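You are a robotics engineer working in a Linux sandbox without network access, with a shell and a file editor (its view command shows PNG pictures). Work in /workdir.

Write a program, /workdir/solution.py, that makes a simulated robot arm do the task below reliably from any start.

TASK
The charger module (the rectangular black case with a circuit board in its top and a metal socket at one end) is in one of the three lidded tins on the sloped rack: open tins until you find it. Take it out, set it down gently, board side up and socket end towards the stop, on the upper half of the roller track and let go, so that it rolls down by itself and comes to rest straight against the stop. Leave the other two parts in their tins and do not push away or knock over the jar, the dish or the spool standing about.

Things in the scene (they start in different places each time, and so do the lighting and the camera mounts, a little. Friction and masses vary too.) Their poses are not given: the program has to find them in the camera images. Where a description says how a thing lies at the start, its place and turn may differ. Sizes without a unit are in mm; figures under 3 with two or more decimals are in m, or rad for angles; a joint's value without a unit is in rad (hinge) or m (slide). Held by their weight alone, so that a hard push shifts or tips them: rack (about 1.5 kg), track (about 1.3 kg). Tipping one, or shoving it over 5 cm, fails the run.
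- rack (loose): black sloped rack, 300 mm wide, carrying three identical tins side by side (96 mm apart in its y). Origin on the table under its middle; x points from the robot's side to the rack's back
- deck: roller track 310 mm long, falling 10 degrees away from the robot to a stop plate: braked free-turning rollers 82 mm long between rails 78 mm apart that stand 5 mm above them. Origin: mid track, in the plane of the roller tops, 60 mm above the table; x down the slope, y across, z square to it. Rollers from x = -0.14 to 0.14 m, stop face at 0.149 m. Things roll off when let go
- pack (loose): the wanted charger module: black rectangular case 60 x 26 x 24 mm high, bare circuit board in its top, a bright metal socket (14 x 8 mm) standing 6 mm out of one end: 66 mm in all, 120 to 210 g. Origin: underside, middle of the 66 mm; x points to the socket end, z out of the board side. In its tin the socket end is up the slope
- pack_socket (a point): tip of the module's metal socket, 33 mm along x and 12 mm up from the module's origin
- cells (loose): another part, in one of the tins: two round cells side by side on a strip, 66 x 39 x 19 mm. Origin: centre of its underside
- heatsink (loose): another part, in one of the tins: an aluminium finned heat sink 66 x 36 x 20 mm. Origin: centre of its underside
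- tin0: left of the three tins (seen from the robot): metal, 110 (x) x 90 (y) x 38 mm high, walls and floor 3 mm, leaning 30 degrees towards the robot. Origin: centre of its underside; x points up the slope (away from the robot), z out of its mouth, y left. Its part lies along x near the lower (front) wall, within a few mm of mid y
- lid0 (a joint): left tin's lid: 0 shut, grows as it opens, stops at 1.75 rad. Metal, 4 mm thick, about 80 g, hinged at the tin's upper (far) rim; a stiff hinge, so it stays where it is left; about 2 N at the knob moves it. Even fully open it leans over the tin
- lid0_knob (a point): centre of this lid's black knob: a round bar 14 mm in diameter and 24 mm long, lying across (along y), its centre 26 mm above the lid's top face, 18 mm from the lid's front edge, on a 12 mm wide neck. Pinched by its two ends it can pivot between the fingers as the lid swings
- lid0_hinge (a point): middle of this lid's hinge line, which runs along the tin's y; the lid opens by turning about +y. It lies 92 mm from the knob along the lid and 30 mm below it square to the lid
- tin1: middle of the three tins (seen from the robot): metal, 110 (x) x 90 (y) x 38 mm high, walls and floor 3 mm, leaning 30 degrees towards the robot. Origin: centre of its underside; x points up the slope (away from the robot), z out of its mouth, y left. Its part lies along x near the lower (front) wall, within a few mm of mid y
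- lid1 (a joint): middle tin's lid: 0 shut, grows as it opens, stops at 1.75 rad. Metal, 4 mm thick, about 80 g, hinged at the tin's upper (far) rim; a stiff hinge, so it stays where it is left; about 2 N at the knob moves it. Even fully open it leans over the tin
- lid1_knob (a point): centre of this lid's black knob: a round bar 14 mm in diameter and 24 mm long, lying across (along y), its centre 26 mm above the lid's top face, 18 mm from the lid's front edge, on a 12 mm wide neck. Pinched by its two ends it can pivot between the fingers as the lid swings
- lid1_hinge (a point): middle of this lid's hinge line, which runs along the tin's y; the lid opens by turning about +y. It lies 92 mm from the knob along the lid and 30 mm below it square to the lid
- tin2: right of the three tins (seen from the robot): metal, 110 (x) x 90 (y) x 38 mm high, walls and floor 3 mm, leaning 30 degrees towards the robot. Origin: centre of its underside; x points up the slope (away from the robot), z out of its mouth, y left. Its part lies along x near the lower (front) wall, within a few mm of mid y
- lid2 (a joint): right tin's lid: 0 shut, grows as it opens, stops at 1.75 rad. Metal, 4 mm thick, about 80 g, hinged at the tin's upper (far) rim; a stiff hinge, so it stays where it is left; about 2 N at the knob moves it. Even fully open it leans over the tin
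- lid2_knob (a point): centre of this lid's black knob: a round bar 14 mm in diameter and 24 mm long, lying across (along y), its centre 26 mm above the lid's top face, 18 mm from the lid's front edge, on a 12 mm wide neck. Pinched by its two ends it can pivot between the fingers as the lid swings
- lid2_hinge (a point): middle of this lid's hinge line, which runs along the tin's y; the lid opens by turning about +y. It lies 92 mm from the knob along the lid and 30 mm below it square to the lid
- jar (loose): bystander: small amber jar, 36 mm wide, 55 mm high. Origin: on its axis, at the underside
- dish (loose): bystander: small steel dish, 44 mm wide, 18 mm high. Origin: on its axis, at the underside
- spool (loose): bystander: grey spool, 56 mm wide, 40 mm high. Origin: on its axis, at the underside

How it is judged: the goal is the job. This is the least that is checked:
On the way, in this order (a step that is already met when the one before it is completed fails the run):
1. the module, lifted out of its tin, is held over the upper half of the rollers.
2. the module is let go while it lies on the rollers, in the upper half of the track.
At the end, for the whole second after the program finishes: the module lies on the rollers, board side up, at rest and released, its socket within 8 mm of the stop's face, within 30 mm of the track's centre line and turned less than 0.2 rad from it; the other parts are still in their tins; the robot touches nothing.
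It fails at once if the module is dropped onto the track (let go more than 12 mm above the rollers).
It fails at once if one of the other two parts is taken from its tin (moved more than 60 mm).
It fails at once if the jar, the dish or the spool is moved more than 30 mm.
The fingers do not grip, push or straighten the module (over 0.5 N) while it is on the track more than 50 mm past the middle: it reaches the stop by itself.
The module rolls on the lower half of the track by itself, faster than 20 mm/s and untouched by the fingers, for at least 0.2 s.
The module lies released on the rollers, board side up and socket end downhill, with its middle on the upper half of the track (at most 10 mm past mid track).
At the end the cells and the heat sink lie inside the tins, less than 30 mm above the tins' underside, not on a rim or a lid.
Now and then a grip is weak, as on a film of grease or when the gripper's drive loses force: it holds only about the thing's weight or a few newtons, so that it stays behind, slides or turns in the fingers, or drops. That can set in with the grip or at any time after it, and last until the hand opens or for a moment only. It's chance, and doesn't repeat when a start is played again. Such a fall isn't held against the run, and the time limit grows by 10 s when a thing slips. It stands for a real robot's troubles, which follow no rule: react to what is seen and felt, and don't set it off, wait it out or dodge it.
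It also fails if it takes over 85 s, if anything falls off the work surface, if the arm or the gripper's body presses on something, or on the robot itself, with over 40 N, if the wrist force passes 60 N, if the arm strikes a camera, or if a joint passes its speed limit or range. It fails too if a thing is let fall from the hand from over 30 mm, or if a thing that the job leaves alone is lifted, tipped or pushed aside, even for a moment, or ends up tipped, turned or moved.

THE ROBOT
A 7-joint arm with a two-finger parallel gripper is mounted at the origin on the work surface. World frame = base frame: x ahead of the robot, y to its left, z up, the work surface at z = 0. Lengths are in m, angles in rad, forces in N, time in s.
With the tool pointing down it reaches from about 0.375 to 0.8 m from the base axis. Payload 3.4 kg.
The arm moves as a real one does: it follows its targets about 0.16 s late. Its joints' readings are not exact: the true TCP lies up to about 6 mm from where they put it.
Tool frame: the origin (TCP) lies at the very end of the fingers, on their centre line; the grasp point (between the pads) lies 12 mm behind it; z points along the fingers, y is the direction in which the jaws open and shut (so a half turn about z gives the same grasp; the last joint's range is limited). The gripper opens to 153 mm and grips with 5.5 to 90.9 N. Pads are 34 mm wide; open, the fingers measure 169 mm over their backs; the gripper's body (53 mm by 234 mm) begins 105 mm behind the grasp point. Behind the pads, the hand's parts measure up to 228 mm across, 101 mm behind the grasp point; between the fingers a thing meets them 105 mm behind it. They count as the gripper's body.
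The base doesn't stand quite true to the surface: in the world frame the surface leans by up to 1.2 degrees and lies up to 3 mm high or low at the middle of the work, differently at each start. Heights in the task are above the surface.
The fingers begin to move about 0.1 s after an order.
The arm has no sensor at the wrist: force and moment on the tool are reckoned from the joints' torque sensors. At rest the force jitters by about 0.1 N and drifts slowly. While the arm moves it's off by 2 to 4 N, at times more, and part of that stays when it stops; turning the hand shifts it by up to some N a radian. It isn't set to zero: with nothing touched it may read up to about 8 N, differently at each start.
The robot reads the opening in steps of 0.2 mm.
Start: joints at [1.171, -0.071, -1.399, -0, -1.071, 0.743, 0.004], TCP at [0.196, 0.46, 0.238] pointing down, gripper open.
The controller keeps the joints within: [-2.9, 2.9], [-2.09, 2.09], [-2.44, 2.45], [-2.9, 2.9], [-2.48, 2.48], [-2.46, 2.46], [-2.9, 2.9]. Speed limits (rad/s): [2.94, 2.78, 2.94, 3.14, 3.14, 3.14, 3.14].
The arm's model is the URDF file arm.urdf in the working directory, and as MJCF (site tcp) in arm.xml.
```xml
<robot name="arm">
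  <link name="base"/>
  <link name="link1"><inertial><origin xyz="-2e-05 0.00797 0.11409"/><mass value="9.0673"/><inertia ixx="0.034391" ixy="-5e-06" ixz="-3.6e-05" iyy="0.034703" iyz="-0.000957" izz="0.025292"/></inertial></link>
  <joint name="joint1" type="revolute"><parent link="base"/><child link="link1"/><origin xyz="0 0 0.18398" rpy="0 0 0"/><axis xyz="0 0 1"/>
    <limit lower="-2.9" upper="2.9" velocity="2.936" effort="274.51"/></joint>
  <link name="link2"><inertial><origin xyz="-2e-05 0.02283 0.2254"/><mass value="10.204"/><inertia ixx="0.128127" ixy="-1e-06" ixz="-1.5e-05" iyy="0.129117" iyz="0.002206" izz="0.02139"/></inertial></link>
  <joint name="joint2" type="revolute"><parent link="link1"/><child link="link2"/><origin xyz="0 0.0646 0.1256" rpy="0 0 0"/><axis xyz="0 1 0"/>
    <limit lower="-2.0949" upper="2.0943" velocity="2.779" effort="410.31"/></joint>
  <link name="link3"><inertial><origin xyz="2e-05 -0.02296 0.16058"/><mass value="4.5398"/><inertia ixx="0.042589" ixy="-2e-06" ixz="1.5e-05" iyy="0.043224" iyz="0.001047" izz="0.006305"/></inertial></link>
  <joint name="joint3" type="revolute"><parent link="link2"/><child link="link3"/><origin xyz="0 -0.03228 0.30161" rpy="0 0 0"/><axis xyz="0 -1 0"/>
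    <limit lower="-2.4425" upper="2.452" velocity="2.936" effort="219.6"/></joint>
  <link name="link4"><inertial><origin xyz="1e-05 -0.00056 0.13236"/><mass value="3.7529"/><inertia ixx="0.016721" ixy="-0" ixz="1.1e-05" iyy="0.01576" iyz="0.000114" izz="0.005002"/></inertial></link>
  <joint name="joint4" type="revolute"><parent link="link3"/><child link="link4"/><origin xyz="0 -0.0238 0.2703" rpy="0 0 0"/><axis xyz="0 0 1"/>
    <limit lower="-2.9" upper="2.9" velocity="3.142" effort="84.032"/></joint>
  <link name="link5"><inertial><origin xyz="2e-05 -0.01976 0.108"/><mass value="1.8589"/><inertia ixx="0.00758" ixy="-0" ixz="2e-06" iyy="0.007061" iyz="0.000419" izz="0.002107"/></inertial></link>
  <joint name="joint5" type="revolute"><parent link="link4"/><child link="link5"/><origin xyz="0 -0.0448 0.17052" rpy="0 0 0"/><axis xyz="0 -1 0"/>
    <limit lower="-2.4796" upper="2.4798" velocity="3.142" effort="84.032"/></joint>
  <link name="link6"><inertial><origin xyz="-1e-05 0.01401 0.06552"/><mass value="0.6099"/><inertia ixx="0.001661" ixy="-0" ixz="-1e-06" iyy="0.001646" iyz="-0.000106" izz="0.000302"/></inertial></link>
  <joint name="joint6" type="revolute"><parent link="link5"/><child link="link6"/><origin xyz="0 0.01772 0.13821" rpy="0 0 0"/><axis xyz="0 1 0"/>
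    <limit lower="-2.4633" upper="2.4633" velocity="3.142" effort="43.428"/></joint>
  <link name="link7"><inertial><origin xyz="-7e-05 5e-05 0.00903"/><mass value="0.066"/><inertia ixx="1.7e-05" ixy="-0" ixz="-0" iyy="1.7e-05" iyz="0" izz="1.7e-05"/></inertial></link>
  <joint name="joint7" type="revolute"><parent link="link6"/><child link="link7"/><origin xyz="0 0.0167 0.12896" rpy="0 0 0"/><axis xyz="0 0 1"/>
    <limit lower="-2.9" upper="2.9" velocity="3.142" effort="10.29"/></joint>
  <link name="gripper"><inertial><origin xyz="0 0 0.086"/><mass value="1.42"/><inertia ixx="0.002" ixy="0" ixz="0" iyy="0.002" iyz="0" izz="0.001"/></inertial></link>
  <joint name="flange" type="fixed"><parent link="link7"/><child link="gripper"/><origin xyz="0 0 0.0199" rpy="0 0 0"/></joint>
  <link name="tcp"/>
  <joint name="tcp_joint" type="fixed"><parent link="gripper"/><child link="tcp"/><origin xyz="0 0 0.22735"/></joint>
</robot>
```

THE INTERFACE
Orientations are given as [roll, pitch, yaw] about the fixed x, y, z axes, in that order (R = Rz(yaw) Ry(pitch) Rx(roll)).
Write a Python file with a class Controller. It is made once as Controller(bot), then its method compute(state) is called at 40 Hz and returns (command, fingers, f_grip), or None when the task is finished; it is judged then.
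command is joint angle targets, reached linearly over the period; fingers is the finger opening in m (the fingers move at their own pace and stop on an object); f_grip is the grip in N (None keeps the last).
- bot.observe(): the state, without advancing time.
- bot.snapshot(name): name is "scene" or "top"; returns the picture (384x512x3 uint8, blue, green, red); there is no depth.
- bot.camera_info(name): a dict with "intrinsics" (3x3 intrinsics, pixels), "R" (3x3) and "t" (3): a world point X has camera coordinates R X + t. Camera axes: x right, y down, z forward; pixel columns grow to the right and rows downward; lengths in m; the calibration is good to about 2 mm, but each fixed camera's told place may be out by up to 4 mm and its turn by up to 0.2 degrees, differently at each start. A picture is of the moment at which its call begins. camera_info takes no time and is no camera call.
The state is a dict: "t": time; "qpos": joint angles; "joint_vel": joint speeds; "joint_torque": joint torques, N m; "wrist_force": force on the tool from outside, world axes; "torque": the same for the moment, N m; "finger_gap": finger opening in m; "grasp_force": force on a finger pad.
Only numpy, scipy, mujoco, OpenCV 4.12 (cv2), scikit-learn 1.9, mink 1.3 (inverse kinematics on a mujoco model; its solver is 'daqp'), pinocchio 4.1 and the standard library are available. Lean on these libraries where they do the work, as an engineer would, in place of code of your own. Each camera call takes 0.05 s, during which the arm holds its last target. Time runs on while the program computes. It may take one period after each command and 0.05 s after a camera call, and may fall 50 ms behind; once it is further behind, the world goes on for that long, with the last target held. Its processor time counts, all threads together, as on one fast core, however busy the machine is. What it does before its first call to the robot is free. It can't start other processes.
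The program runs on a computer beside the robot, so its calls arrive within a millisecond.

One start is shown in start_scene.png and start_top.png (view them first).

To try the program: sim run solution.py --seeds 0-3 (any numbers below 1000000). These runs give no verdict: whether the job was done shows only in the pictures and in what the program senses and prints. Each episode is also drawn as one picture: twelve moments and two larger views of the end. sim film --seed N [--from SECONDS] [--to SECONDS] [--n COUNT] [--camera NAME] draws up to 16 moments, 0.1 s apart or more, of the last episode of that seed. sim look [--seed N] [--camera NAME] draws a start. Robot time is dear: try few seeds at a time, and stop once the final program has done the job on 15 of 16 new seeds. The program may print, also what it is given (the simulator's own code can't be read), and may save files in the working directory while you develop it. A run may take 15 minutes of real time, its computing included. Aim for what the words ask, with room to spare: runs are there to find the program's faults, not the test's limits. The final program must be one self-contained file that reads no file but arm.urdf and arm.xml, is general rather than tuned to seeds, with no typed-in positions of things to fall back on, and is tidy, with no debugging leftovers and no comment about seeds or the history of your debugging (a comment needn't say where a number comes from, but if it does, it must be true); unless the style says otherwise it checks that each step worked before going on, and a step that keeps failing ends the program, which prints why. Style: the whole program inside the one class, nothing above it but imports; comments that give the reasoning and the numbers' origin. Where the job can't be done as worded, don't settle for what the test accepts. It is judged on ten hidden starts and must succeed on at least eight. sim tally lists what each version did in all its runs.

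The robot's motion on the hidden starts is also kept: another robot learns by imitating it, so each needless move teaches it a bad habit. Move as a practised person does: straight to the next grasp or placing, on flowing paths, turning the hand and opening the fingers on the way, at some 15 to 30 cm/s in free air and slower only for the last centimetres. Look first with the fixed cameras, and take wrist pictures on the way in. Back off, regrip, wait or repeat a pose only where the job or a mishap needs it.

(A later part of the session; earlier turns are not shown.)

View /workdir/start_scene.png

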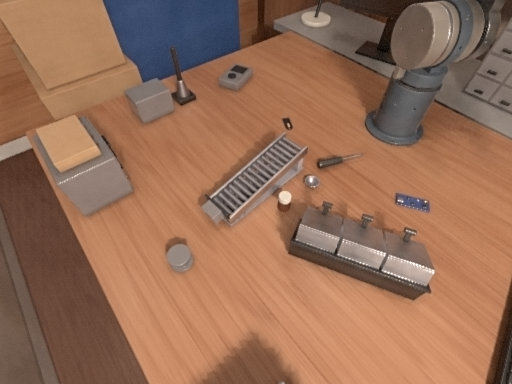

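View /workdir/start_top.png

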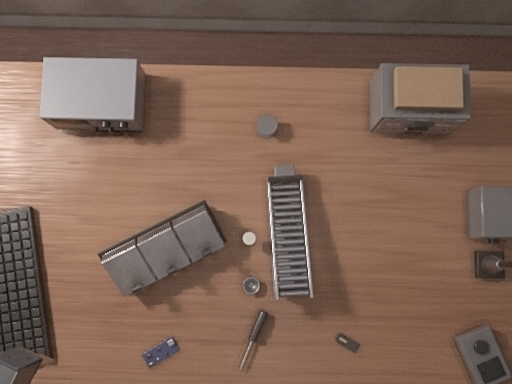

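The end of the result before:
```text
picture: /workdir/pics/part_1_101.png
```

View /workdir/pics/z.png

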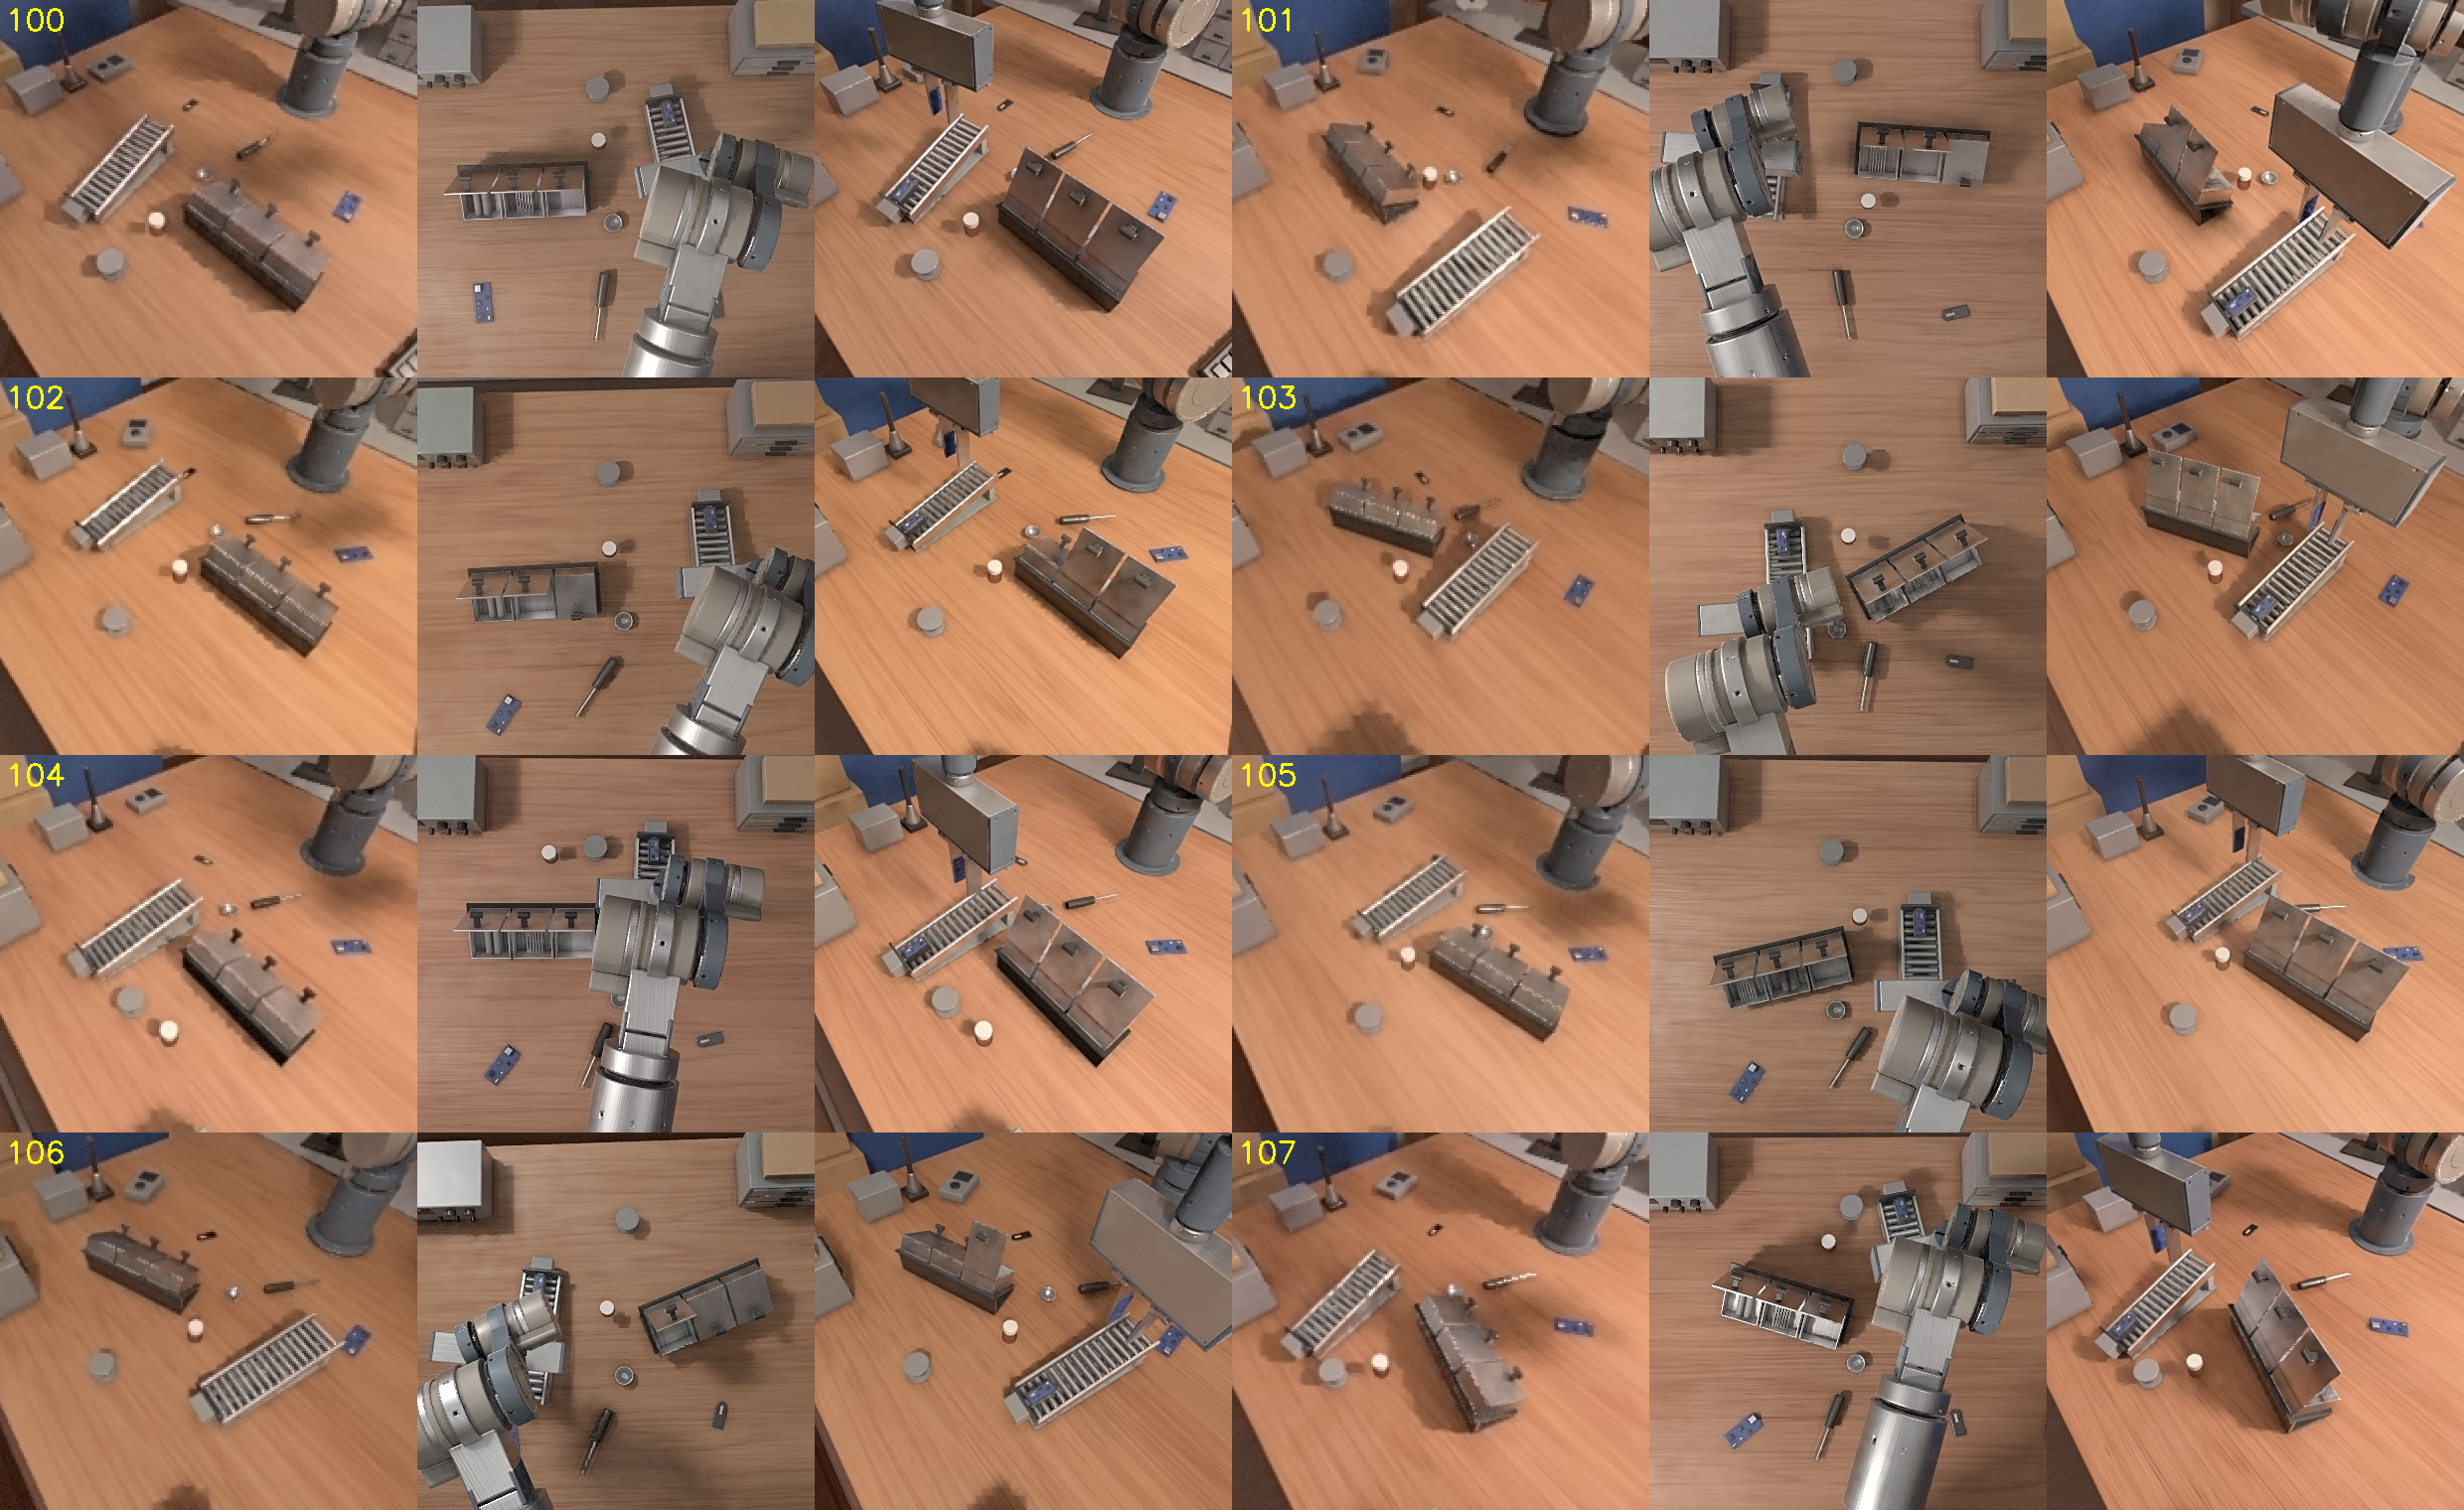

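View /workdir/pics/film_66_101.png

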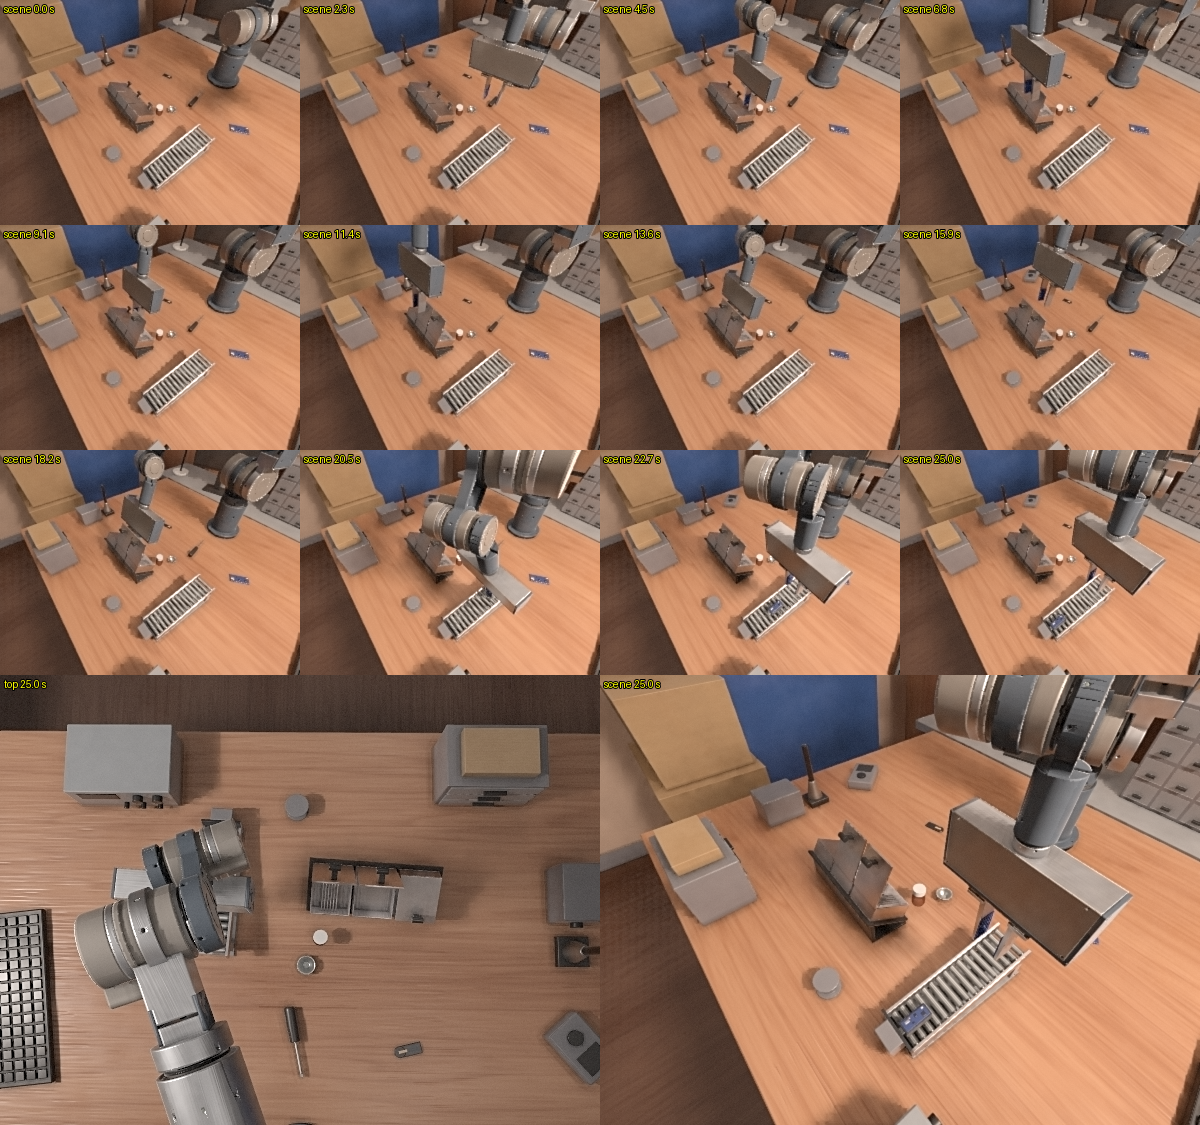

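```bash
cd /workdir; sed -n 1,350p solution.py
```

```bash
cd /workdir; sed -n 350,720p solution.py; awk 'length>110' solution.py
```

```text
import itertools

import cv2
import mink
import mujoco
import numpy as np
from scipy.optimize import least_squares, minimize


class Controller:
    """Finds the charger module in one of three tins and sets it down on the roller track.

    The rack and the track are found by fitting box models to the edges in both cameras. The
    lids are opened one by one, left first, until the top camera sees the module's blue board.
    Touch makes up for what cameras and joints leave uncertain: the hand centres itself on each
    knob and lowers the module until it feels the rollers. A lost module is looked for, turned
    board side up on the table if need be, and picked up again.

    The job is a generator that yields once per control period. Units are m, rad, N and s.
      pose:  [x, y, z, yaw, lean] of the TCP. The jaws open across the direction `yaw`, and a
             positive lean tips the wrist back against that direction.
      place: [x, y, z, yaw] of a thing's origin.
      box:   (axes, centre, half sizes, weight of its edges in a fit).
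      lie:   a dict that says where the module lies and whether it is `ready`, that is board up
             and fit to be carried straight to the track.
    """

    DT = 0.025

    # From the task's description.
    SLOPE = np.radians(30)                    # of the tins
    FALL = np.radians(10)                     # of the track
    DECK_HEIGHT = 0.060
    TIN_Y = (0.096, 0.0, -0.096)
    HINGE = np.array([0.055, 0.0, 0.038])     # in the tin's frame: its far rim
    KNOB = np.array([-0.092, 0.0, 0.030])     # from the hinge, lid shut
    KNOB_LENGTH = 0.024
    # Height of the tins' origin over the table, triangulated with the two cameras.
    TIN_HEIGHT = 0.049

    LID_OPEN = 1.68                # short of the stop at 1.75, so the rack is not pulled along
    LID_ENOUGH = 1.55              # leaves the hand room to lift the module past the lid
    KNOB_LEAN = np.radians(10)     # keeps the fingers off the lid at both ends of its swing
    PACK_LEAN = np.radians(20)     # half the 40 degrees between tin and track goes to each end
    KNOB_GRIP = 7.0                # ample for a 2 N lid, light enough to let the knob pivot
    PACK_GRIP = 15.0               # some seven times the weight of the heaviest module
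    FAST = 0.28                    # speed in free air
    TURN_RATE = 1.0

    def __init__(self, bot):
        self.bot = bot
        model = mujoco.MjModel.from_xml_path("arm.xml")
        self.arm, self.sensed = mink.Configuration(model), mink.Configuration(model)
        self.tool_task = mink.FrameTask("tcp", "site", position_cost=1.0, orientation_cost=0.5)
        # A faint pull towards the start posture settles the spare joint; the first and the
        # last joint are left free to turn the arm and the hand.
        self.posture = mink.PostureTask(model, 2e-3 * np.array([0, 1, 1, 1, 1, 1, 0]))
        self.limits = [mink.ConfigurationLimit(model, min_distance_from_limits=0.05)]
        self.forces = []                  # the last half second of wrist forces
        self.lids = [0.0, 0.0, 0.0]       # their angles
        self.held = 0.0                   # the finger gap when the last grip closed
        self.clutter = np.zeros((0, 3))   # points on whatever else stands on the table
        self.unseen_side = None           # where the module's board may be after a quarter turn
        self.script = self.job()

    def compute(self, state):
        self.state = state
        self.forces = self.forces[-19:] + [state["wrist_force"]]
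        try:
            next(self.script)
        except StopIteration:
            return None
        except RuntimeError as why:
            print(f"Giving up at {state['t']:.1f} s: {why}.")
            return None
        return self.joint_targets(), self.opening, self.grip

    # ------------------------------------------------------------------ the job

    def job(self):
        self.arm.update(self.state["qpos"])
        self.posture.set_target(self.state["qpos"])
        tool = self.arm.data.site("tcp")
        self.home = self.pose = np.r_[tool.xpos, np.arctan2(-tool.xmat[1], tool.xmat[4]), 0.0]
        self.opening, self.grip = self.state["finger_gap"], self.KNOB_GRIP
        self.survey()

        for tin in range(3):
            # The first knob is known to about a centimetre; touching it narrows down the rest.
            top = yield from self.open_lid(tin, 0.038 if tin else 0.048)
            lie = self.board_in_tin(top, tin)
            if lie:
                break
        else:
            raise RuntimeError("the module is not to be seen in any tin")

        for _ in range(6):
            if "tin" in lie:
                on_track = yield from self.take_from_tin(lie)
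            else:
                on_track = yield from self.take_from_table(lie)
            if on_track and (yield from self.watch_it_roll()):
                print(f"The module rests against the stop after {self.state['t']:.1f} s.")
                return
            lie = yield from self.find_again(tin)
        raise RuntimeError("the module could not be brought to the track in six tries")

    # ------------------------------------------------------------------ lids

    def open_lid(self, tin, opening):
        """Swing a lid open and return the top camera's view into the tin."""
        for _ in range(4):
            start = self.lids[tin]
            held = yield from self.pinch_knob(tin, opening)
            if held:
                # The hand keeps its direction and the knob pivots between the pads. An error in
                # the rack's place then only shifts the knob on the pads and strains nothing.
                arc = [(self.knob_pose(tin, a), 0.14) for a in np.linspace(start, self.LID_OPEN, 30)]
                held = not (yield from self.move(*arc, until=self.lost))
            yield from self.let_go(0.044)
            # Up and over the lid's raised edge, to where the next reach begins.
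            up = self.backed(self.pose, 0.05)
            over = up - np.r_[0.055 * self.rz(self.rack[3])[:, 0], 0, 0]
            yield from self.move((up, 0.2), (over, self.FAST), (self.lookout(tin), self.FAST))
            top = self.look("top")
            if held:   # a knob still on the pads cannot lag by more than their width
                self.measure_lid(tin, [top], self.LID_OPEN - 0.36)
            else:
                self.measure_lid(tin, [top, self.look("scene")], 0.0)
            self.follow_rack(top, tin, held)
            if self.lids[tin] >= self.LID_ENOUGH:
                return top
            print(f"Lid {tin} stopped at {self.lids[tin]:.2f} rad: taking its knob again.")
            opening = 0.052
        raise RuntimeError(f"lid {tin} will not open")

    def knob_pose(self, tin, angle):
        # The knob sits 10 mm up the pads and 2 mm towards their near edge, which keeps the
        # finger tips' corners about 8 mm from the lid at the closest.
        knob = self.in_tin(tin, self.HINGE + self.ry(angle) @ self.KNOB)
        pose = np.r_[knob + 0.002 * self.rz(self.rack[3])[:, 0], self.rack[3], self.KNOB_LEAN]
        return self.backed(pose, -0.010)

    def pinch_knob(self, tin, opening):
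        """Take a knob by its ends without shoving the rack; tell whether it is held."""
        self.opening, self.grip = opening, self.KNOB_GRIP
        goal = self.knob_pose(tin, self.lids[tin])
        legs = self.route(self.pose, self.backed(goal, 0.06))
        legs += [(self.backed(goal, 0.015), 0.16), (goal, 0.06)]
        if not (yield from self.reach_in(legs)):
            return False
        self.rack[2] += self.pose[2] - goal[2]   # non-zero only if the fingers met the lid

        # Close slowly. If one finger touches early, the gap tells how far off centre the hand
        # is and the wrist force tells to which side.
        while self.state["grasp_force"] < 0.3 and self.opening > 0.012:
            self.opening -= 0.03 * self.DT
            yield
        gap = self.state["finger_gap"]
        if gap > self.KNOB_LENGTH + 0.0015:
            self.opening = gap + 0.001
            untouched = np.median(self.forces[-8:-1], 0)
            yield from self.wait(0.05)
            side = self.rz(self.rack[3])[:, 1]
            push = (np.mean(self.forces[-2:], 0) - untouched) @ side
            shift = np.sign(push) * (gap - self.KNOB_LENGTH) / 2 * side
            self.rack[:3] += shift
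            yield from self.move((self.pose + np.r_[shift, 0, 0], 0.05), blend=0.1)
        return (yield from self.close_on(self.KNOB_LENGTH, 0.04))

    def lookout(self, tin):
        """The nearest pose in front of a tin at which the hand does not hide its contents."""
        inside = np.array([self.in_tin(tin, [x, y, 0.027])
                           for x in (-0.055, 0.0) for y in (-0.03, 0.0, 0.03)])
        for ahead in np.arange(-0.08, -0.17, -0.015):
            pose = self.by_rack(ahead, self.TIN_Y[tin], 0.165, self.PACK_LEAN)
            hand = self.grown(self.hand_boxes(pose, 0.044), 0.012)
            if not self.hidden(inside, hand, self.first_views[0]["eye"]).any():
                break
        return pose

    # ------------------------------------------------------------------ the module

    def take_from_tin(self, lie):
        """Lift the module out of its tin and carry it on; tell whether it reached the track."""
        tin = lie["tin"]
        # 50 mm of opening is 66 over the fingers' backs, in a tin 84 wide inside; off centre there
        # is less room. The TCP stays 9 mm off the floor and the pads 9 mm off the front wall.
        self.opening, self.grip = (0.05 if abs(lie["y"]) < 0.005 else 0.046), self.PACK_GRIP
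        grasp = [max(lie["x"], -0.026), np.clip(lie["y"], -0.012, 0.012), 0.012]
        goal = np.r_[self.in_tin(tin, grasp), self.rack[3] + lie["yaw"], self.PACK_LEAN]
        out = np.r_[self.tin_frame(tin, self.rack)[0][:, 2], 0, 0]
        legs = self.route(self.pose, goal + 0.06 * out) + [(goal + 0.012 * out, 0.14), (goal, 0.04)]
        if not ((yield from self.reach_in(legs)) and (yield from self.close_on(0.026))):
            yield from self.let_go(0.046)
            yield from self.move((goal + 0.06 * out, 0.15))
            return False
        # Straight up until it is over the front rim, then out from under the lid.
        legs = [(self.pose + [0, 0, 0.045, 0, 0], 0.14),
                (self.by_rack(-0.075, self.TIN_Y[tin], 0.145, self.PACK_LEAN), 0.25)]
        if not lie["ready"]:   # it lies badly, so it goes by way of the table
            self.map_clutter(*self.things_on_table(self.first_views[0]))
            yield from self.put_on_table(legs, self.PACK_LEAN - self.SLOPE)
            return False
        return (yield from self.put_on_track(legs, self.PACK_LEAN - self.SLOPE, 0.009))

    def put_on_track(self, legs, tilt, depth):
        """Carry the module along `legs` and release it on the rollers.

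        `tilt` is the hand's lean at which the module is level, `depth` how far the module's
        underside lies below the TCP. Tells whether the module may now be on the track.
        """
        R, origin = self.deck_frame(self.track)
        up = np.r_[R[:, 2], 0, 0]
        # Best is the middle of the upper half, but the wide gripper body must miss open lids.
        lids = self.surface_points(self.placed(self.rack_boxes(), self.rack))
        spots = [np.r_[origin + R @ [x, 0, depth], self.track[3], tilt - self.FALL]
                 for x in (-0.07, -0.085, -0.055, -0.1, -0.04, -0.025)]
        spot = max(spots, key=lambda p: min(0.025, self.clearance(self.hand_boxes(p, 0.042), lids)))
        # In trials the rollers were felt on average 3.5 mm above their reckoned height.
        spot = spot + 0.0035 * up
        yield from self.lower(legs + self.route(legs[-1][0], spot + 0.06 * up, True), spot, up)
        if self.lost():
            print("The module slipped from the fingers.")
            if np.linalg.norm(self.pose[:3] - spot[:3]) > 0.07:
                return False
        yield from self.let_go(0.042)
        # Straight out first; standing the hand upright then uncovers the stop for the cameras.
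        clear = self.pose + 0.045 * up
        yield from self.move((clear, 0.16), (np.r_[clear[:3] + 0.04 * up[:3], clear[3], 0], 0.25))
        return True

    def lower(self, legs, spot, up):
        """Follow `legs`, then sink along -`up` until the load is felt to rest near `spot`."""
        def height():
            return (self.tcp() - spot[:3]) @ up[:3]

        def pressed(samples=1):
            return ((np.array(self.forces[-samples:]) - free) @ up[:3]).max()

        # Arm and rollers are stiff and the arm stops late, so the last millimetres are slow.
        limit = spot - 0.012 * up
        legs = legs + [(spot + 0.02 * up, 0.14), (spot + 0.006 * up, 0.05), (limit, 0.011)]
        touched = yield from self.move(*legs, until=lambda: self.lost() or self.bumped(spot, 3.0))
        free = np.median(self.forces, 0)
        yield from self.wait(0.1)
        if not self.lost() and (height() > 0.005 or pressed(5) < 3.5):
            # An early touch means the module has turned or slid in the fingers: a light grip
            # lets it settle flat as the hand sinks on. A faint one was only the sensors' noise.
            self.grip = 6.0
            touched = yield from self.move((limit, 0.015), blend=0.2, until=lambda: (
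                self.lost() or pressed() > (18.0 if height() > 0 else 3.0)))
            yield from self.wait(0.1)
        if not touched:
            raise RuntimeError("there is nothing under the module where it was to be set down")

    def watch_it_roll(self):
        """Tell whether the module comes to rest, board up and straight, at the stop."""
        previous = None
        for _ in range(16):
            lie = self.board_on_track("scene") or self.board_on_track("top")
            # With the socket at the stop face the board's middle is at 149 - 6 - 30 = 113 mm.
            if lie and previous and lie["x"] > 0.106 and abs(lie["x"] - previous["x"]) < 0.002:
                if abs(lie["yaw"]) > 0.2:
                    raise RuntimeError("the module lies askew at the stop and may not be touched")
                return True
            previous = lie
            yield from self.wait(0.2)
        return False

    # ------------------------------------------------------------------ after a slip

    def find_again(self, tin):
        """Move the hand out of the cameras' way and find where the module has got to."""
        self.opening = max(0.044, self.state["finger_gap"])
        lookout = self.lookout(tin)
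        if np.linalg.norm(self.pose[:3] - self.in_tin(tin, [-0.02, 0, 0.03])) < 0.09:
            yield from self.move((self.backed(self.pose, 0.03), 0.2), (lookout, self.FAST))
            yield from self.wait(0.2)
            lie = self.board_in_tin(self.look("top"), tin)
            if lie:
                return lie
        # From the start pose, the module is what has changed since the first picture.
        yield from self.move(*self.route(self.pose, self.home))
        yield from self.wait(0.2)
        top = self.look("top")
        self.follow_rack(top, tin, False)
        lie = self.board_in_tin(top, tin) or self.module_on_table(top)
        if lie:
            return lie
        lie = self.board_on_track("top")
        if lie and lie["x"] > 0.03:
            raise RuntimeError("the module is on the lower track, where it may not be touched")
        if lie:
            R, origin = self.deck_frame(self.track)
            place = np.r_[origin + R @ [lie["x"], lie["y"], 0], self.track[3] + lie["yaw"]]
            return dict(place=place, ready=False, side=None)
        lie = self.case_in_tin(top, tin)
        if lie:
            return lie
        raise RuntimeError("the lost module is not to be seen anywhere")

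    def take_from_table(self, lie):
        """Pick the module up from above; tell whether it reached the track.

        Board up and with room beside it, it is taken by its sides straight to the track.
        Otherwise it is put down in the open first, held by its ends and turned if they are free.
        """
        place, side, ready = lie["place"], lie["side"], lie["ready"]
        bearing = np.arctan2(place[1], place[0])
        along, across = bearing + self.wrap(2 * (place[3] - bearing + np.array([0, np.pi / 2]))) / 2
        if ready:   # the last joint stops short of a half turn; the closing fingers do the rest
            along = bearing + np.clip(self.wrap(place[3] - bearing), -2.7, 2.7)
        # Leaning the hand back raises the module's far side, leaning it on raises the near one.
        turn = 0 if side is None else np.sign(side @ self.rz(across)[:, 0])
        by_sides = [(along, lean, 0.026) for lean in (0, 0.25, -0.15, 0.5)]
        by_ends = [(across, lean, 0.064) for lean in (0, -0.2, 0.2, -0.4, 0.4) if lean * turn <= 0]
        points = self.obstacles()
        for yaw, lean, width in by_ends + by_sides if turn else by_sides + by_ends:
            depth = 0.007 + 0.017 * abs(np.sin(lean))   # keeps the pads' lower corner off the table
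            goal = np.r_[place[:3] + [0, 0, depth], yaw, lean]
            above = self.backed(goal, 0.06)
            if all(self.clearance(self.hand_boxes(p, width + 0.02), points) > 0.003
                   for p in (goal, above)):
                break
        else:
            raise RuntimeError("there is no room for the hand where the module lies")

        self.opening, self.grip = width + 0.02, self.PACK_GRIP
        legs = self.route(self.pose, above) + [(self.backed(goal, 0.012), 0.14), (goal, 0.03)]
        if not ((yield from self.reach_in(legs)) and (yield from self.close_on(width))):
            yield from self.let_go(width + 0.02)
            yield from self.move((above, 0.15))
            return False
        if width == 0.026:
            if ready:
                return (yield from self.put_on_track([(above, 0.14)], lean, depth - 0.002))
            turn = 0
        # 65 degrees of the quarter turn are enough: the module tips the rest by itself.
        yield from self.put_on_table([(above, 0.14)], lean + turn * np.radians(65))
        self.unseen_side = turn * self.rz(self.pose[3])[:, 0] if turn else None
        return False

    def put_on_table(self, legs, lean):
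        """Carry the module along `legs` and put it down, with this lean, in the nearest open place."""
        start, points = legs[-1][0], self.obstacles()
        depth = 0.009 + 0.011 * abs(np.sin(lean))
        spots = []
        for radius, bearing in itertools.product(np.arange(0.39, 0.7, 0.03), np.arange(-0.8, 0.81, 0.05)):
            xy = radius * np.array([np.cos(bearing), np.sin(bearing)])
```

```text
            xy = radius * np.array([np.cos(bearing), np.sin(bearing)])
            if np.linalg.norm(points[:, :2] - xy, axis=1).min() > 0.065:   # room for the next grasp
                spots += [np.r_[xy, self.table_height(xy) + depth, bearing + turn, lean]
                          for turn in np.arange(-1.8, 1.9, 0.3)]
        spots.sort(key=lambda p: np.linalg.norm((p - start) * [1, 1, 0, 0.1, 0]))
        for spot in spots:
            wrist = self.backed(spot, 0.376)   # the sixth joint, which must stay in easy reach
            if (0.33 < np.hypot(*wrist[:2]) < 0.74
                    and self.clearance(self.hand_boxes(spot, 0.09), points) > 0.015):
                break
        else:
            raise RuntimeError("there is no open place to put the module down")
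        up = np.array([0, 0, 1, 0, 0])
        yield from self.lower(legs + self.route(start, spot + 0.06 * up, True), spot, up)
        yield from self.let_go(self.held + 0.024)
        yield from self.move((self.pose + 0.06 * up, 0.2))

    # ------------------------------------------------------------------ motion and touch

    def joint_targets(self):
        self.tool_task.set_target(mink.SE3.from_rotation_and_translation(
            mink.SO3.from_matrix(self.tool_axes(self.pose)), self.pose[:3]))
        start = self.arm.q
        for _ in range(2):
            step = mink.solve_ik(self.arm, [self.tool_task, self.posture], 1.0, "daqp",
                                 damping=1e-6, limits=self.limits)
            self.arm.integrate_inplace(step, 1.0)
        step = self.arm.q - start
        # 2 rad/s is well under the slowest joint's limit.
        self.arm.update(start + step / max(1.0, np.abs(step).max() / (2.0 * self.DT)))
        return self.arm.q

    def tcp(self):
        self.sensed.update(self.state["qpos"])
        return self.sensed.data.site("tcp").xpos.copy()

    def move(self, *legs, blend=0.35, until=None):
        """Run through (pose, speed) legs in one flow; tell whether `until` cut the move short.

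        The straight legs are smoothed over `blend` seconds, which rounds the corners and eases
        the start and the stop.
        """
        poses, times = [self.pose], [0.0]
        for pose, speed in legs:
            step = pose - poses[-1]
            times.append(times[-1] + max(np.linalg.norm(step[:3]) / speed,
                                         np.linalg.norm(step[3:]) / self.TURN_RATE, 1e-4))
            poses.append(pose)
        window = np.hanning(round(blend / self.DT) + 2)[1:-1]
        ticks = self.DT * np.arange(2 - len(window), np.ceil(times[-1] / self.DT) + len(window))
        path = [np.convolve(np.interp(ticks, times, values), window / window.sum(), "valid")
                for values in np.transpose(poses)]
        for self.pose in np.transpose(path):
            yield
            if until and until():
                # The target runs ahead of the arm: call it back to where the arm is.
                self.pose = np.r_[self.tcp(), self.pose[3:]]
                return True
        return False

    def wait(self, seconds):
        for _ in range(round(seconds / self.DT)):
            yield

    def bumped(self, goal, force):
        """Near `goal`, whether the fingers feel `force` more than they have lately.

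        The reading has an offset and drifts, so only a sudden rise counts.
        """
        rise = (np.median(self.forces, 0) - self.forces[-1]) @ self.tool_axes(goal)[:, 2]
        return rise > force and np.linalg.norm(self.tcp() - goal[:3]) < 0.04

    def reach_in(self, legs):
        """Move the open hand to a grasp, stopping at a touch; tell whether it got deep enough."""
        goal = legs[-1][0]
        if not (yield from self.move(*legs, until=lambda: self.bumped(goal, 6.0))):
            return True
        short = np.linalg.norm(self.pose[:3] - goal[:3])
        yield from self.move((self.backed(self.pose, 0.003), 0.05), blend=0.1)
        return short < 0.008

    def close_on(self, width, speed=0.08):
        """Grip something about this wide; tell whether it is there."""
        while self.opening > width - 0.004:
            self.opening -= speed * self.DT
            yield
        self.opening = 0.0
        yield from self.wait(0.15)
        self.held = self.state["finger_gap"]
        return abs(self.held - width) < 0.006

    def lost(self):
        # The gap may shrink by 6 mm if a pad slides from the socket's tip to the case.
        return self.state["finger_gap"] < self.held - 0.008

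    def let_go(self, opening):
        gap = self.state["finger_gap"]
        self.opening = max(opening, gap + 0.008)
        for _ in range(40):
            if self.state["finger_gap"] > gap + 0.003:
                return
            yield
        raise RuntimeError("the fingers do not open")

    def route(self, start, goal, loaded=False):
        """Legs from `start` to `goal`: the shortest clear way, straight, round the rack or over it."""
        points = self.obstacles()

        def room(pose):
            boxes = self.hand_boxes(pose, self.held if loaded else self.opening)
            if loaded:   # the module, whichever way it is held
                boxes.append(self.box(self.tool_axes(pose), pose[:3], (-37, 37), (-14, 14), (-15, 15)))
            return self.clearance(boxes, points)

        def is_clear(way):
            return all(room(pose) >= wanted for a, b in zip([start] + way, way)
                       for pose in np.linspace(a, b, 3 + int(np.linalg.norm((b - a)[:3]) / 0.03))[1:])

        ways = [[goal]]
        if loaded:   # bows towards the robot and a little upwards, or along the rack to its end
            bow = np.r_[-self.rz(self.rack[3])[:2, 0], 0.4, 0, 0]
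            ways += [[start + share * (goal - start) + width * bow, goal]
                     for width in (0.015, 0.03, 0.05, 0.08) for share in (0.35, 0.6)]
            ways += [[self.by_rack(x, y, 0.15, (start[4] + goal[4]) / 2), goal]
                     for x in (-0.08, -0.1) for y in (-0.2, -0.16, 0.16, 0.2)]
        for height in (0.13, 0.18, 0.27):   # over the track, over shut lids, over open ones
            highest = [np.r_[p[:2], max(p[2], height), p[3:]] for p in (start, goal)] + [goal]
            ways.append(highest)
        ways.sort(key=lambda way: np.linalg.norm(np.diff([start] + way, axis=0)[:, :3], axis=1).sum())
        wanted = min(0.02, 0.8 * room(start), 0.8 * room(goal))
        return [(pose, self.FAST) for pose in next(filter(is_clear, ways), highest)]

    # ------------------------------------------------------------------ seeing the rack and the track

    def look(self, name):
        """A picture, its calibration and the layers that the searches below work on."""
        colour = self.bot.snapshot(name).astype(np.float32) + 8   # tames the noise in the dark
        info = self.bot.camera_info(name)
        total = colour.sum(2)
        # Ratios of colours and differences of log brightness hardly depend on the lighting.
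        light = np.log(total)
        warmth = cv2.GaussianBlur((colour[..., 2] - colour[..., 0]) / total, (0, 0), 1.0)
        blue = (colour[..., 0] - colour[..., 1]) / total
        slopes = [cv2.Sobel(layer, cv2.CV_32F, *order, scale=0.7 / 8)
                  for layer in (cv2.GaussianBlur(light, (0, 0), 0.7), 4 * warmth)
                  for order in ((1, 0), (0, 1))]
        return dict(info, eye=-info["R"].T @ info["t"], light=light, warmth=warmth,
                    blue=cv2.GaussianBlur(blue, (0, 0), 0.8), slopes=cv2.merge(slopes))

    def survey(self):
        """Find the rack and the track in each camera, then reconcile the two cameras."""
        views = self.first_views = self.look("top"), self.look("scene")
        plane = self.grid((0.1, 1.05), (-0.75, 0.75), 0.07, 0.005)
        grey = self.greyness(views[0], plane)
        # Neither the desk's clutter at the picture's edge nor anything out of reach counts.
        pixels, radius = self.project(views[0], plane), np.hypot(plane[..., 0], plane[..., 1])
        allowed = ((pixels > 50) & (pixels < [462, 334])).all(2) & (radius > 0.35) & (radius < 0.8)
        fits = []
        for name, boxes, turn in (("rack", self.rack_boxes(), 0.9), ("track", self.track_boxes(), 0.6)):
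            rough, _ = self.match_outline(plane, grey, boxes, np.arange(-turn, turn, 0.06), allowed)
            above, score = self.fit_edges(views[0], boxes, rough, 4, 2)
            aslant, second_score = self.fit_edges(views[1], boxes, above, 5, 0)
            if min(score, second_score) < 0.27:   # true fits scored 0.35 or more, false ones 0.24
                raise RuntimeError(f"the {name} is not to be seen in both cameras")
            fits.append((above, aslant))
        # Each camera's own fit, at z = 0, is the reference for what that camera sees later.
        fits = np.array(fits)
        self.rack_seen, self.track_seen = fits
        middle = fits[:, 0, :2].mean(0)

        # Unknowns: where the two things stand, the table's height and lean, and each camera's
        # shift and turn. The priors are about half the task's stated bounds.
        def origins(u):
            xy = u[:4].reshape(2, 2)
            return np.c_[xy, u[4] + (xy - middle) @ u[5:7]]

        def misfit(u):
            out = [u[4:7] / [0.002, 0.008, 0.008]]
            for view, fit, (shift, turn) in zip(views, fits.swapaxes(0, 1), u[7:].reshape(2, 2, 3)):
                rays = origins(u) + [0, 0, 0.08] - view["eye"]   # the fitted edges are about this high
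                expected = self.project(view, view["eye"] + rays + shift + np.cross(turn, rays))
                seen = self.project(view, fit[:, :3] + [0, 0, 0.08])
                out += [(expected - seen).ravel() / 0.4, shift / 0.002, turn / 0.0015]
            return np.concatenate(out)

        u = least_squares(misfit, np.r_[fits[:, 0, :2].ravel(), np.zeros(15)], method="lm").x
        self.rack, self.track = np.c_[origins(u), fits[:, :, 3].mean(1)]
        self.table = np.r_[u[5:7], u[4] - middle @ u[5:7]]

    def measure_lid(self, tin, views, least):
        angles = np.arange(least, 1.75, 0.04)
        scores = [sum(self.edge_scorer(view, self.lid_boxes(tin, a), rack)(rack)
                      for view, rack in zip(views, self.rack_seen)) for a in angles]
        self.lids[tin] = angles[np.argmax(scores)]

    def follow_rack(self, top, tin, felt):
        """Allow for the rack having shifted. Sideways, a knob just `felt` beats the camera."""
        moved = self.fit_edges(top, self.rack_boxes(), self.rack_seen[0], 1, 0)[0] - self.rack_seen[0]
        knob = self.knob_pose(tin, self.lids[tin])
        self.rack_seen += moved
        self.rack += moved
        if felt:
            side = self.rz(self.rack[3])[:, 1]
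            self.rack[:3] += (knob - self.knob_pose(tin, self.lids[tin]))[:3] @ side * side

    def greyness(self, view, points):
        """0 on the wooden table, which fills most of the view, and 1 on grey, black or blue."""
        warmth = self.sample(view, "warmth", points)
        return np.clip(2 * (0.85 - warmth / np.median(warmth)), 0, 1)

    def match_outline(self, plane, evidence, boxes, yaws, allowed=True):
        """The place at which the boxes' outline holds the most evidence and its rim the least."""
        cell = plane[1, 0, 0] - plane[0, 0, 0]
        corners = np.array([centre + R @ (half * signs) for R, centre, half, _ in boxes
                            for signs in itertools.product((-1, 1), repeat=3)])
        k = int(np.linalg.norm(corners[:, :2], axis=1).max() / cell) + 5
        found = []
        for yaw in yaws:
            outline = np.round((corners @ self.rz(yaw).T)[:, 1::-1] / cell + k).astype(np.int32)
            inside = np.zeros((2 * k + 1, 2 * k + 1), np.uint8)
            cv2.fillConvexPoly(inside, cv2.convexHull(outline), 1)
            rim = cv2.dilate(inside, np.ones((9, 9))) - inside
            match = cv2.filter2D(evidence, -1, inside / inside.sum() - rim / rim.sum()) * allowed
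            best = np.unravel_index(match.argmax(), match.shape)
            found.append((match[best], *plane[best][:2], 0.0, yaw))
        return np.array(max(found)[1:]), max(found)[0]

    def fit_edges(self, view, boxes, place, steps, turns):
        """Refine x, y and yaw: a grid of about a pixel first, since edges lie close together."""
        unit = np.array([[0.003, 0, 0, 0], [0, 0.003, 0, 0], [0, 0, 0, 0.025]])
        shifts = range(-steps, steps + 1)
        tries = place + np.array(list(itertools.product(shifts, shifts, range(-turns, turns + 1)))) @ unit
        place = max(tries, key=self.edge_scorer(view, boxes, place))
        score = self.edge_scorer(view, boxes, place)
        best = minimize(lambda d: -score(place + d @ unit), np.zeros(3), method="Nelder-Mead",
                        options=dict(initial_simplex=0.6 * np.eye(4, 3, -1), xatol=0.03, fatol=1e-4))
        return place + best.x @ unit, -best.fun

    def edge_scorer(self, view, boxes, place):
        """A function for places near `place`: the contrast across the boxes' visible edges, 0 to 1."""
        R = self.rz(place[3])
        points, along, weights = self.visible_edges(boxes, (view["eye"] - place[:3]) @ R)
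        run = (self.project(view, (points + 1e-3 * along) @ R.T + place[:3])
               - self.project(view, points @ R.T + place[:3]))
        length = np.linalg.norm(run, axis=1) + 1e-9
        nx, ny = -run[:, 1] / length, run[:, 0] / length
        weights = weights * length / (weights @ length)

        def score(p):
            g = self.sample(view, "slopes", points @ self.rz(p[3]).T + p[:3])
            contrast = np.hypot(g[:, 0] * nx + g[:, 1] * ny, g[:, 2] * nx + g[:, 3] * ny)
            return weights @ (contrast / (contrast + 0.1))   # saturates, so glints do not dominate
        return score

    def visible_edges(self, boxes, eye):
        """Points every 5 mm on the edges seen from `eye`, their directions and their weights."""
        points, along, weights = [], [], []
        for (R, centre, half, weight), a, s, t in itertools.product(boxes, range(3), (-1, 1), (-1, 1)):
            b, c = (a + 1) % 3, (a + 2) % 3
            towards = (eye - centre) @ R
            faces = int(s * towards[b] > half[b]) + int(t * towards[c] > half[c])
            if faces and weight:
                n = max(1, int(2 * half[a] / 0.005))
                edge = np.zeros((n, 3))
                edge[:, a], edge[:, b], edge[:, c] = (2 * np.arange(n) + 1) / n - 1, s, t
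                points.append(centre + (edge * half) @ R.T)
                along.append(np.tile(R[:, a], (n, 1)))
                # A crease between two visible faces shows less surely than an outline.
                weights.append(np.full(n, weight if faces == 1 else 0.3 * weight))
        points, along, weights = map(np.concatenate, (points, along, weights))
        seen = ~self.hidden(points, self.grown(boxes, -3e-4), eye)
        return points[seen], along[seen], weights[seen]

    # ------------------------------------------------------------------ seeing the module

    def find_board(self, view, R, origin, x_range, y_range):
        """The blue patch 24 mm above the plane (R, origin), described in that plane, or None."""
        plane = self.grid(x_range, y_range, 0.024, 0.002)
        points = plane @ R.T + origin
        blue = self.sample(view, "blue", points)
        # Against the surroundings' own tint the other parts measured up to 0.01, and the board
        # 0.035 or more even in glare. The pads are blue too, so the hand is masked out.
        blue -= max(np.percentile(blue, 60), -0.01)
        hand = self.hand_boxes(np.r_[self.tcp(), self.pose[3:]], self.state["finger_gap"])
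        blue[self.hidden(points, self.grown(hand, 0.01), view["eye"])] = 0
        mask = (blue > max(0.022, 0.3 * blue.max())).astype(np.uint8)
        count, labels, stats, _ = cv2.connectedComponentsWithStats(
            cv2.morphologyEx(mask, cv2.MORPH_CLOSE, np.ones((3, 3))))
        areas = stats[1:, cv2.CC_STAT_AREA] * 0.002 ** 2
        if count < 2 or areas.max() < 2e-4:   # about a sixth of the board
            return None
        patch = plane[labels == 1 + areas.argmax()][:, :2]
        (x, y), axis = patch.mean(0), np.linalg.eigh(np.cov(patch.T))[1][:, 1]
        return dict(x=x, y=y, yaw=self.wrap(2 * np.arctan2(axis[1], axis[0])) / 2, area=areas.max(),
                    rear=patch[:, 0].min(), length=np.ptp(patch @ axis))

    def board_in_tin(self, top, tin):
        R, origin = self.tin_frame(tin, self.rack_seen[0])
        board = self.find_board(top, R, origin + 0.003 * R[:, 2], (-0.07, 0.03), (-0.042, 0.043))
        if not board or board["x"] < -0.055:
            return None
        # The lid may hide the upper end, so the lower end gives the position. A slight turn is
        # left for the fingers to straighten. A board seen over the front wall is propped on it.
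        turned = board["length"] > 0.04 and abs(board["yaw"]) > 0.2
        return dict(tin=tin, x=max(board["rear"] - 0.002, -0.052) + 0.029, y=board["y"],
                    yaw=board["yaw"] if turned else 0.0, ready=board["rear"] > -0.061)

    def board_on_track(self, camera):
        R, origin = self.deck_frame(self.track_seen[("top", "scene").index(camera)])
        return self.find_board(self.look(camera), R, origin, (-0.15, 0.15), (-0.042, 0.043))

    def case_in_tin(self, top, tin):
        """The module lying in its tin with the board out of sight: a dark bar on the metal."""
        R, origin = self.tin_frame(tin, self.rack_seen[0])
        plane = self.grid((-0.045, -0.005), (-0.036, 0.037), 0.027, 0.002)
        light = self.sample(top, "light", plane @ R.T + origin).mean(0)
        # The case is 13 cells wide and darker than the floor on both sides; a wall's shadow is not.
        dip, y = max((min(light[i - 10:i - 7].mean(), light[i + 8:i + 11].mean())
                      - light[i - 4:i + 5].mean(), plane[0, i, 1]) for i in range(10, 27))
        return dict(tin=tin, x=-0.021, y=y, yaw=0.0, ready=False) if dip > 0.05 else None

    def things_on_table(self, top):
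        """A grid over the table and how unlike wood each cell is, rack, track and hand left out."""
        plane = self.grid((0.2, 0.85), (-0.55, 0.55), 0.018, 0.003)
        known = (self.placed(self.rack_boxes(), self.rack_seen[0])
                 + self.placed(self.track_boxes(), self.track_seen[0])
                 + self.grown(self.hand_boxes(self.home, 0.15), 0.03))
        grey = self.greyness(top, plane)
        grey[grey > 0] *= ~self.hidden(plane[grey > 0], self.grown(known, 0.003), top["eye"])
        return plane, grey

    def map_clutter(self, plane, grey):
        """Whatever is not wood is taken to be as high as the jar."""
        xy = plane[::2, ::2][grey[::2, ::2] > 0.7][:, :2] + (self.rack - self.rack_seen[0])[:2]
        self.clutter = np.vstack([np.c_[xy, np.full(len(xy), z)] for z in (0.015, 0.055)])

    def module_on_table(self, top):
        """Where the module lies on the table and which `side` must be raised to have it board up."""
        plane, grey = self.things_on_table(top)
        case = [self.box(np.eye(3), np.zeros(3), (-30, 30), (-13, 13), (0, 24))]
        new = (grey - self.greyness(self.first_views[0], plane)).clip(0)
        seen, score = self.match_outline(plane, new, case, np.arange(0, np.pi, 0.1))
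        if score < 0.4:   # a module in plain view scored about 0.7 or more
            return None
        seen, _ = self.fit_edges(top, case, seen, 1, 2)
        beside = (np.abs((plane - seen[:3]) @ self.rz(seen[3]))[..., :2] > [0.042, 0.021]).any(2)
        self.map_clutter(plane, grey * beside)

        R, side = self.rz(seen[3]), None
        board = self.find_board(top, R, seen[:3], (-0.05, 0.051), (-0.03, 0.031))
        ready = bool(board) and board["area"] > 6e-4   # more than a board on edge shows from above
        if ready:
            seen = np.r_[seen[:3] + R @ [board["x"], board["y"], 0], seen[3] + board["yaw"]]
            # Measured in pictures: with the socket ahead, the board's two bright parts lie here.
            marks = np.array([[0.017, -0.004], [0.013, -0.005], [-0.021, -0.007], [-0.023, -0.006]])
            light = [self.sample(top, "light", np.c_[s * marks, np.full(4, 0.024)] @ self.rz(seen[3]).T
                                 + seen[:3]).sum() for s in (1, -1)]
            seen[3] += np.pi * np.argmax(light)
        else:
            side = self.board_side(seen)
        xy = (seen + self.rack - self.rack_seen[0])[:2]   # from the top camera's frame to the arm's
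        return dict(place=np.r_[xy, self.table_height(xy), seen[3]], ready=ready, side=side)

    def board_side(self, seen):
        """The direction in which the board faces, or the best guess if no camera sees it."""
        scene, R = self.look("scene"), self.rz(seen[3])
        near = R[:, 1] * np.sign((scene["eye"] - seen[:3]) @ R[:, 1])
        if self.find_board(scene, R, seen[:3] - [0, 0, 0.012], (-0.04, 0.041), (-0.04, 0.041)):
            return near
        # Otherwise it is on the far side or underneath. Rolling on the same way brings it up.
        if self.unseen_side is not None:
```

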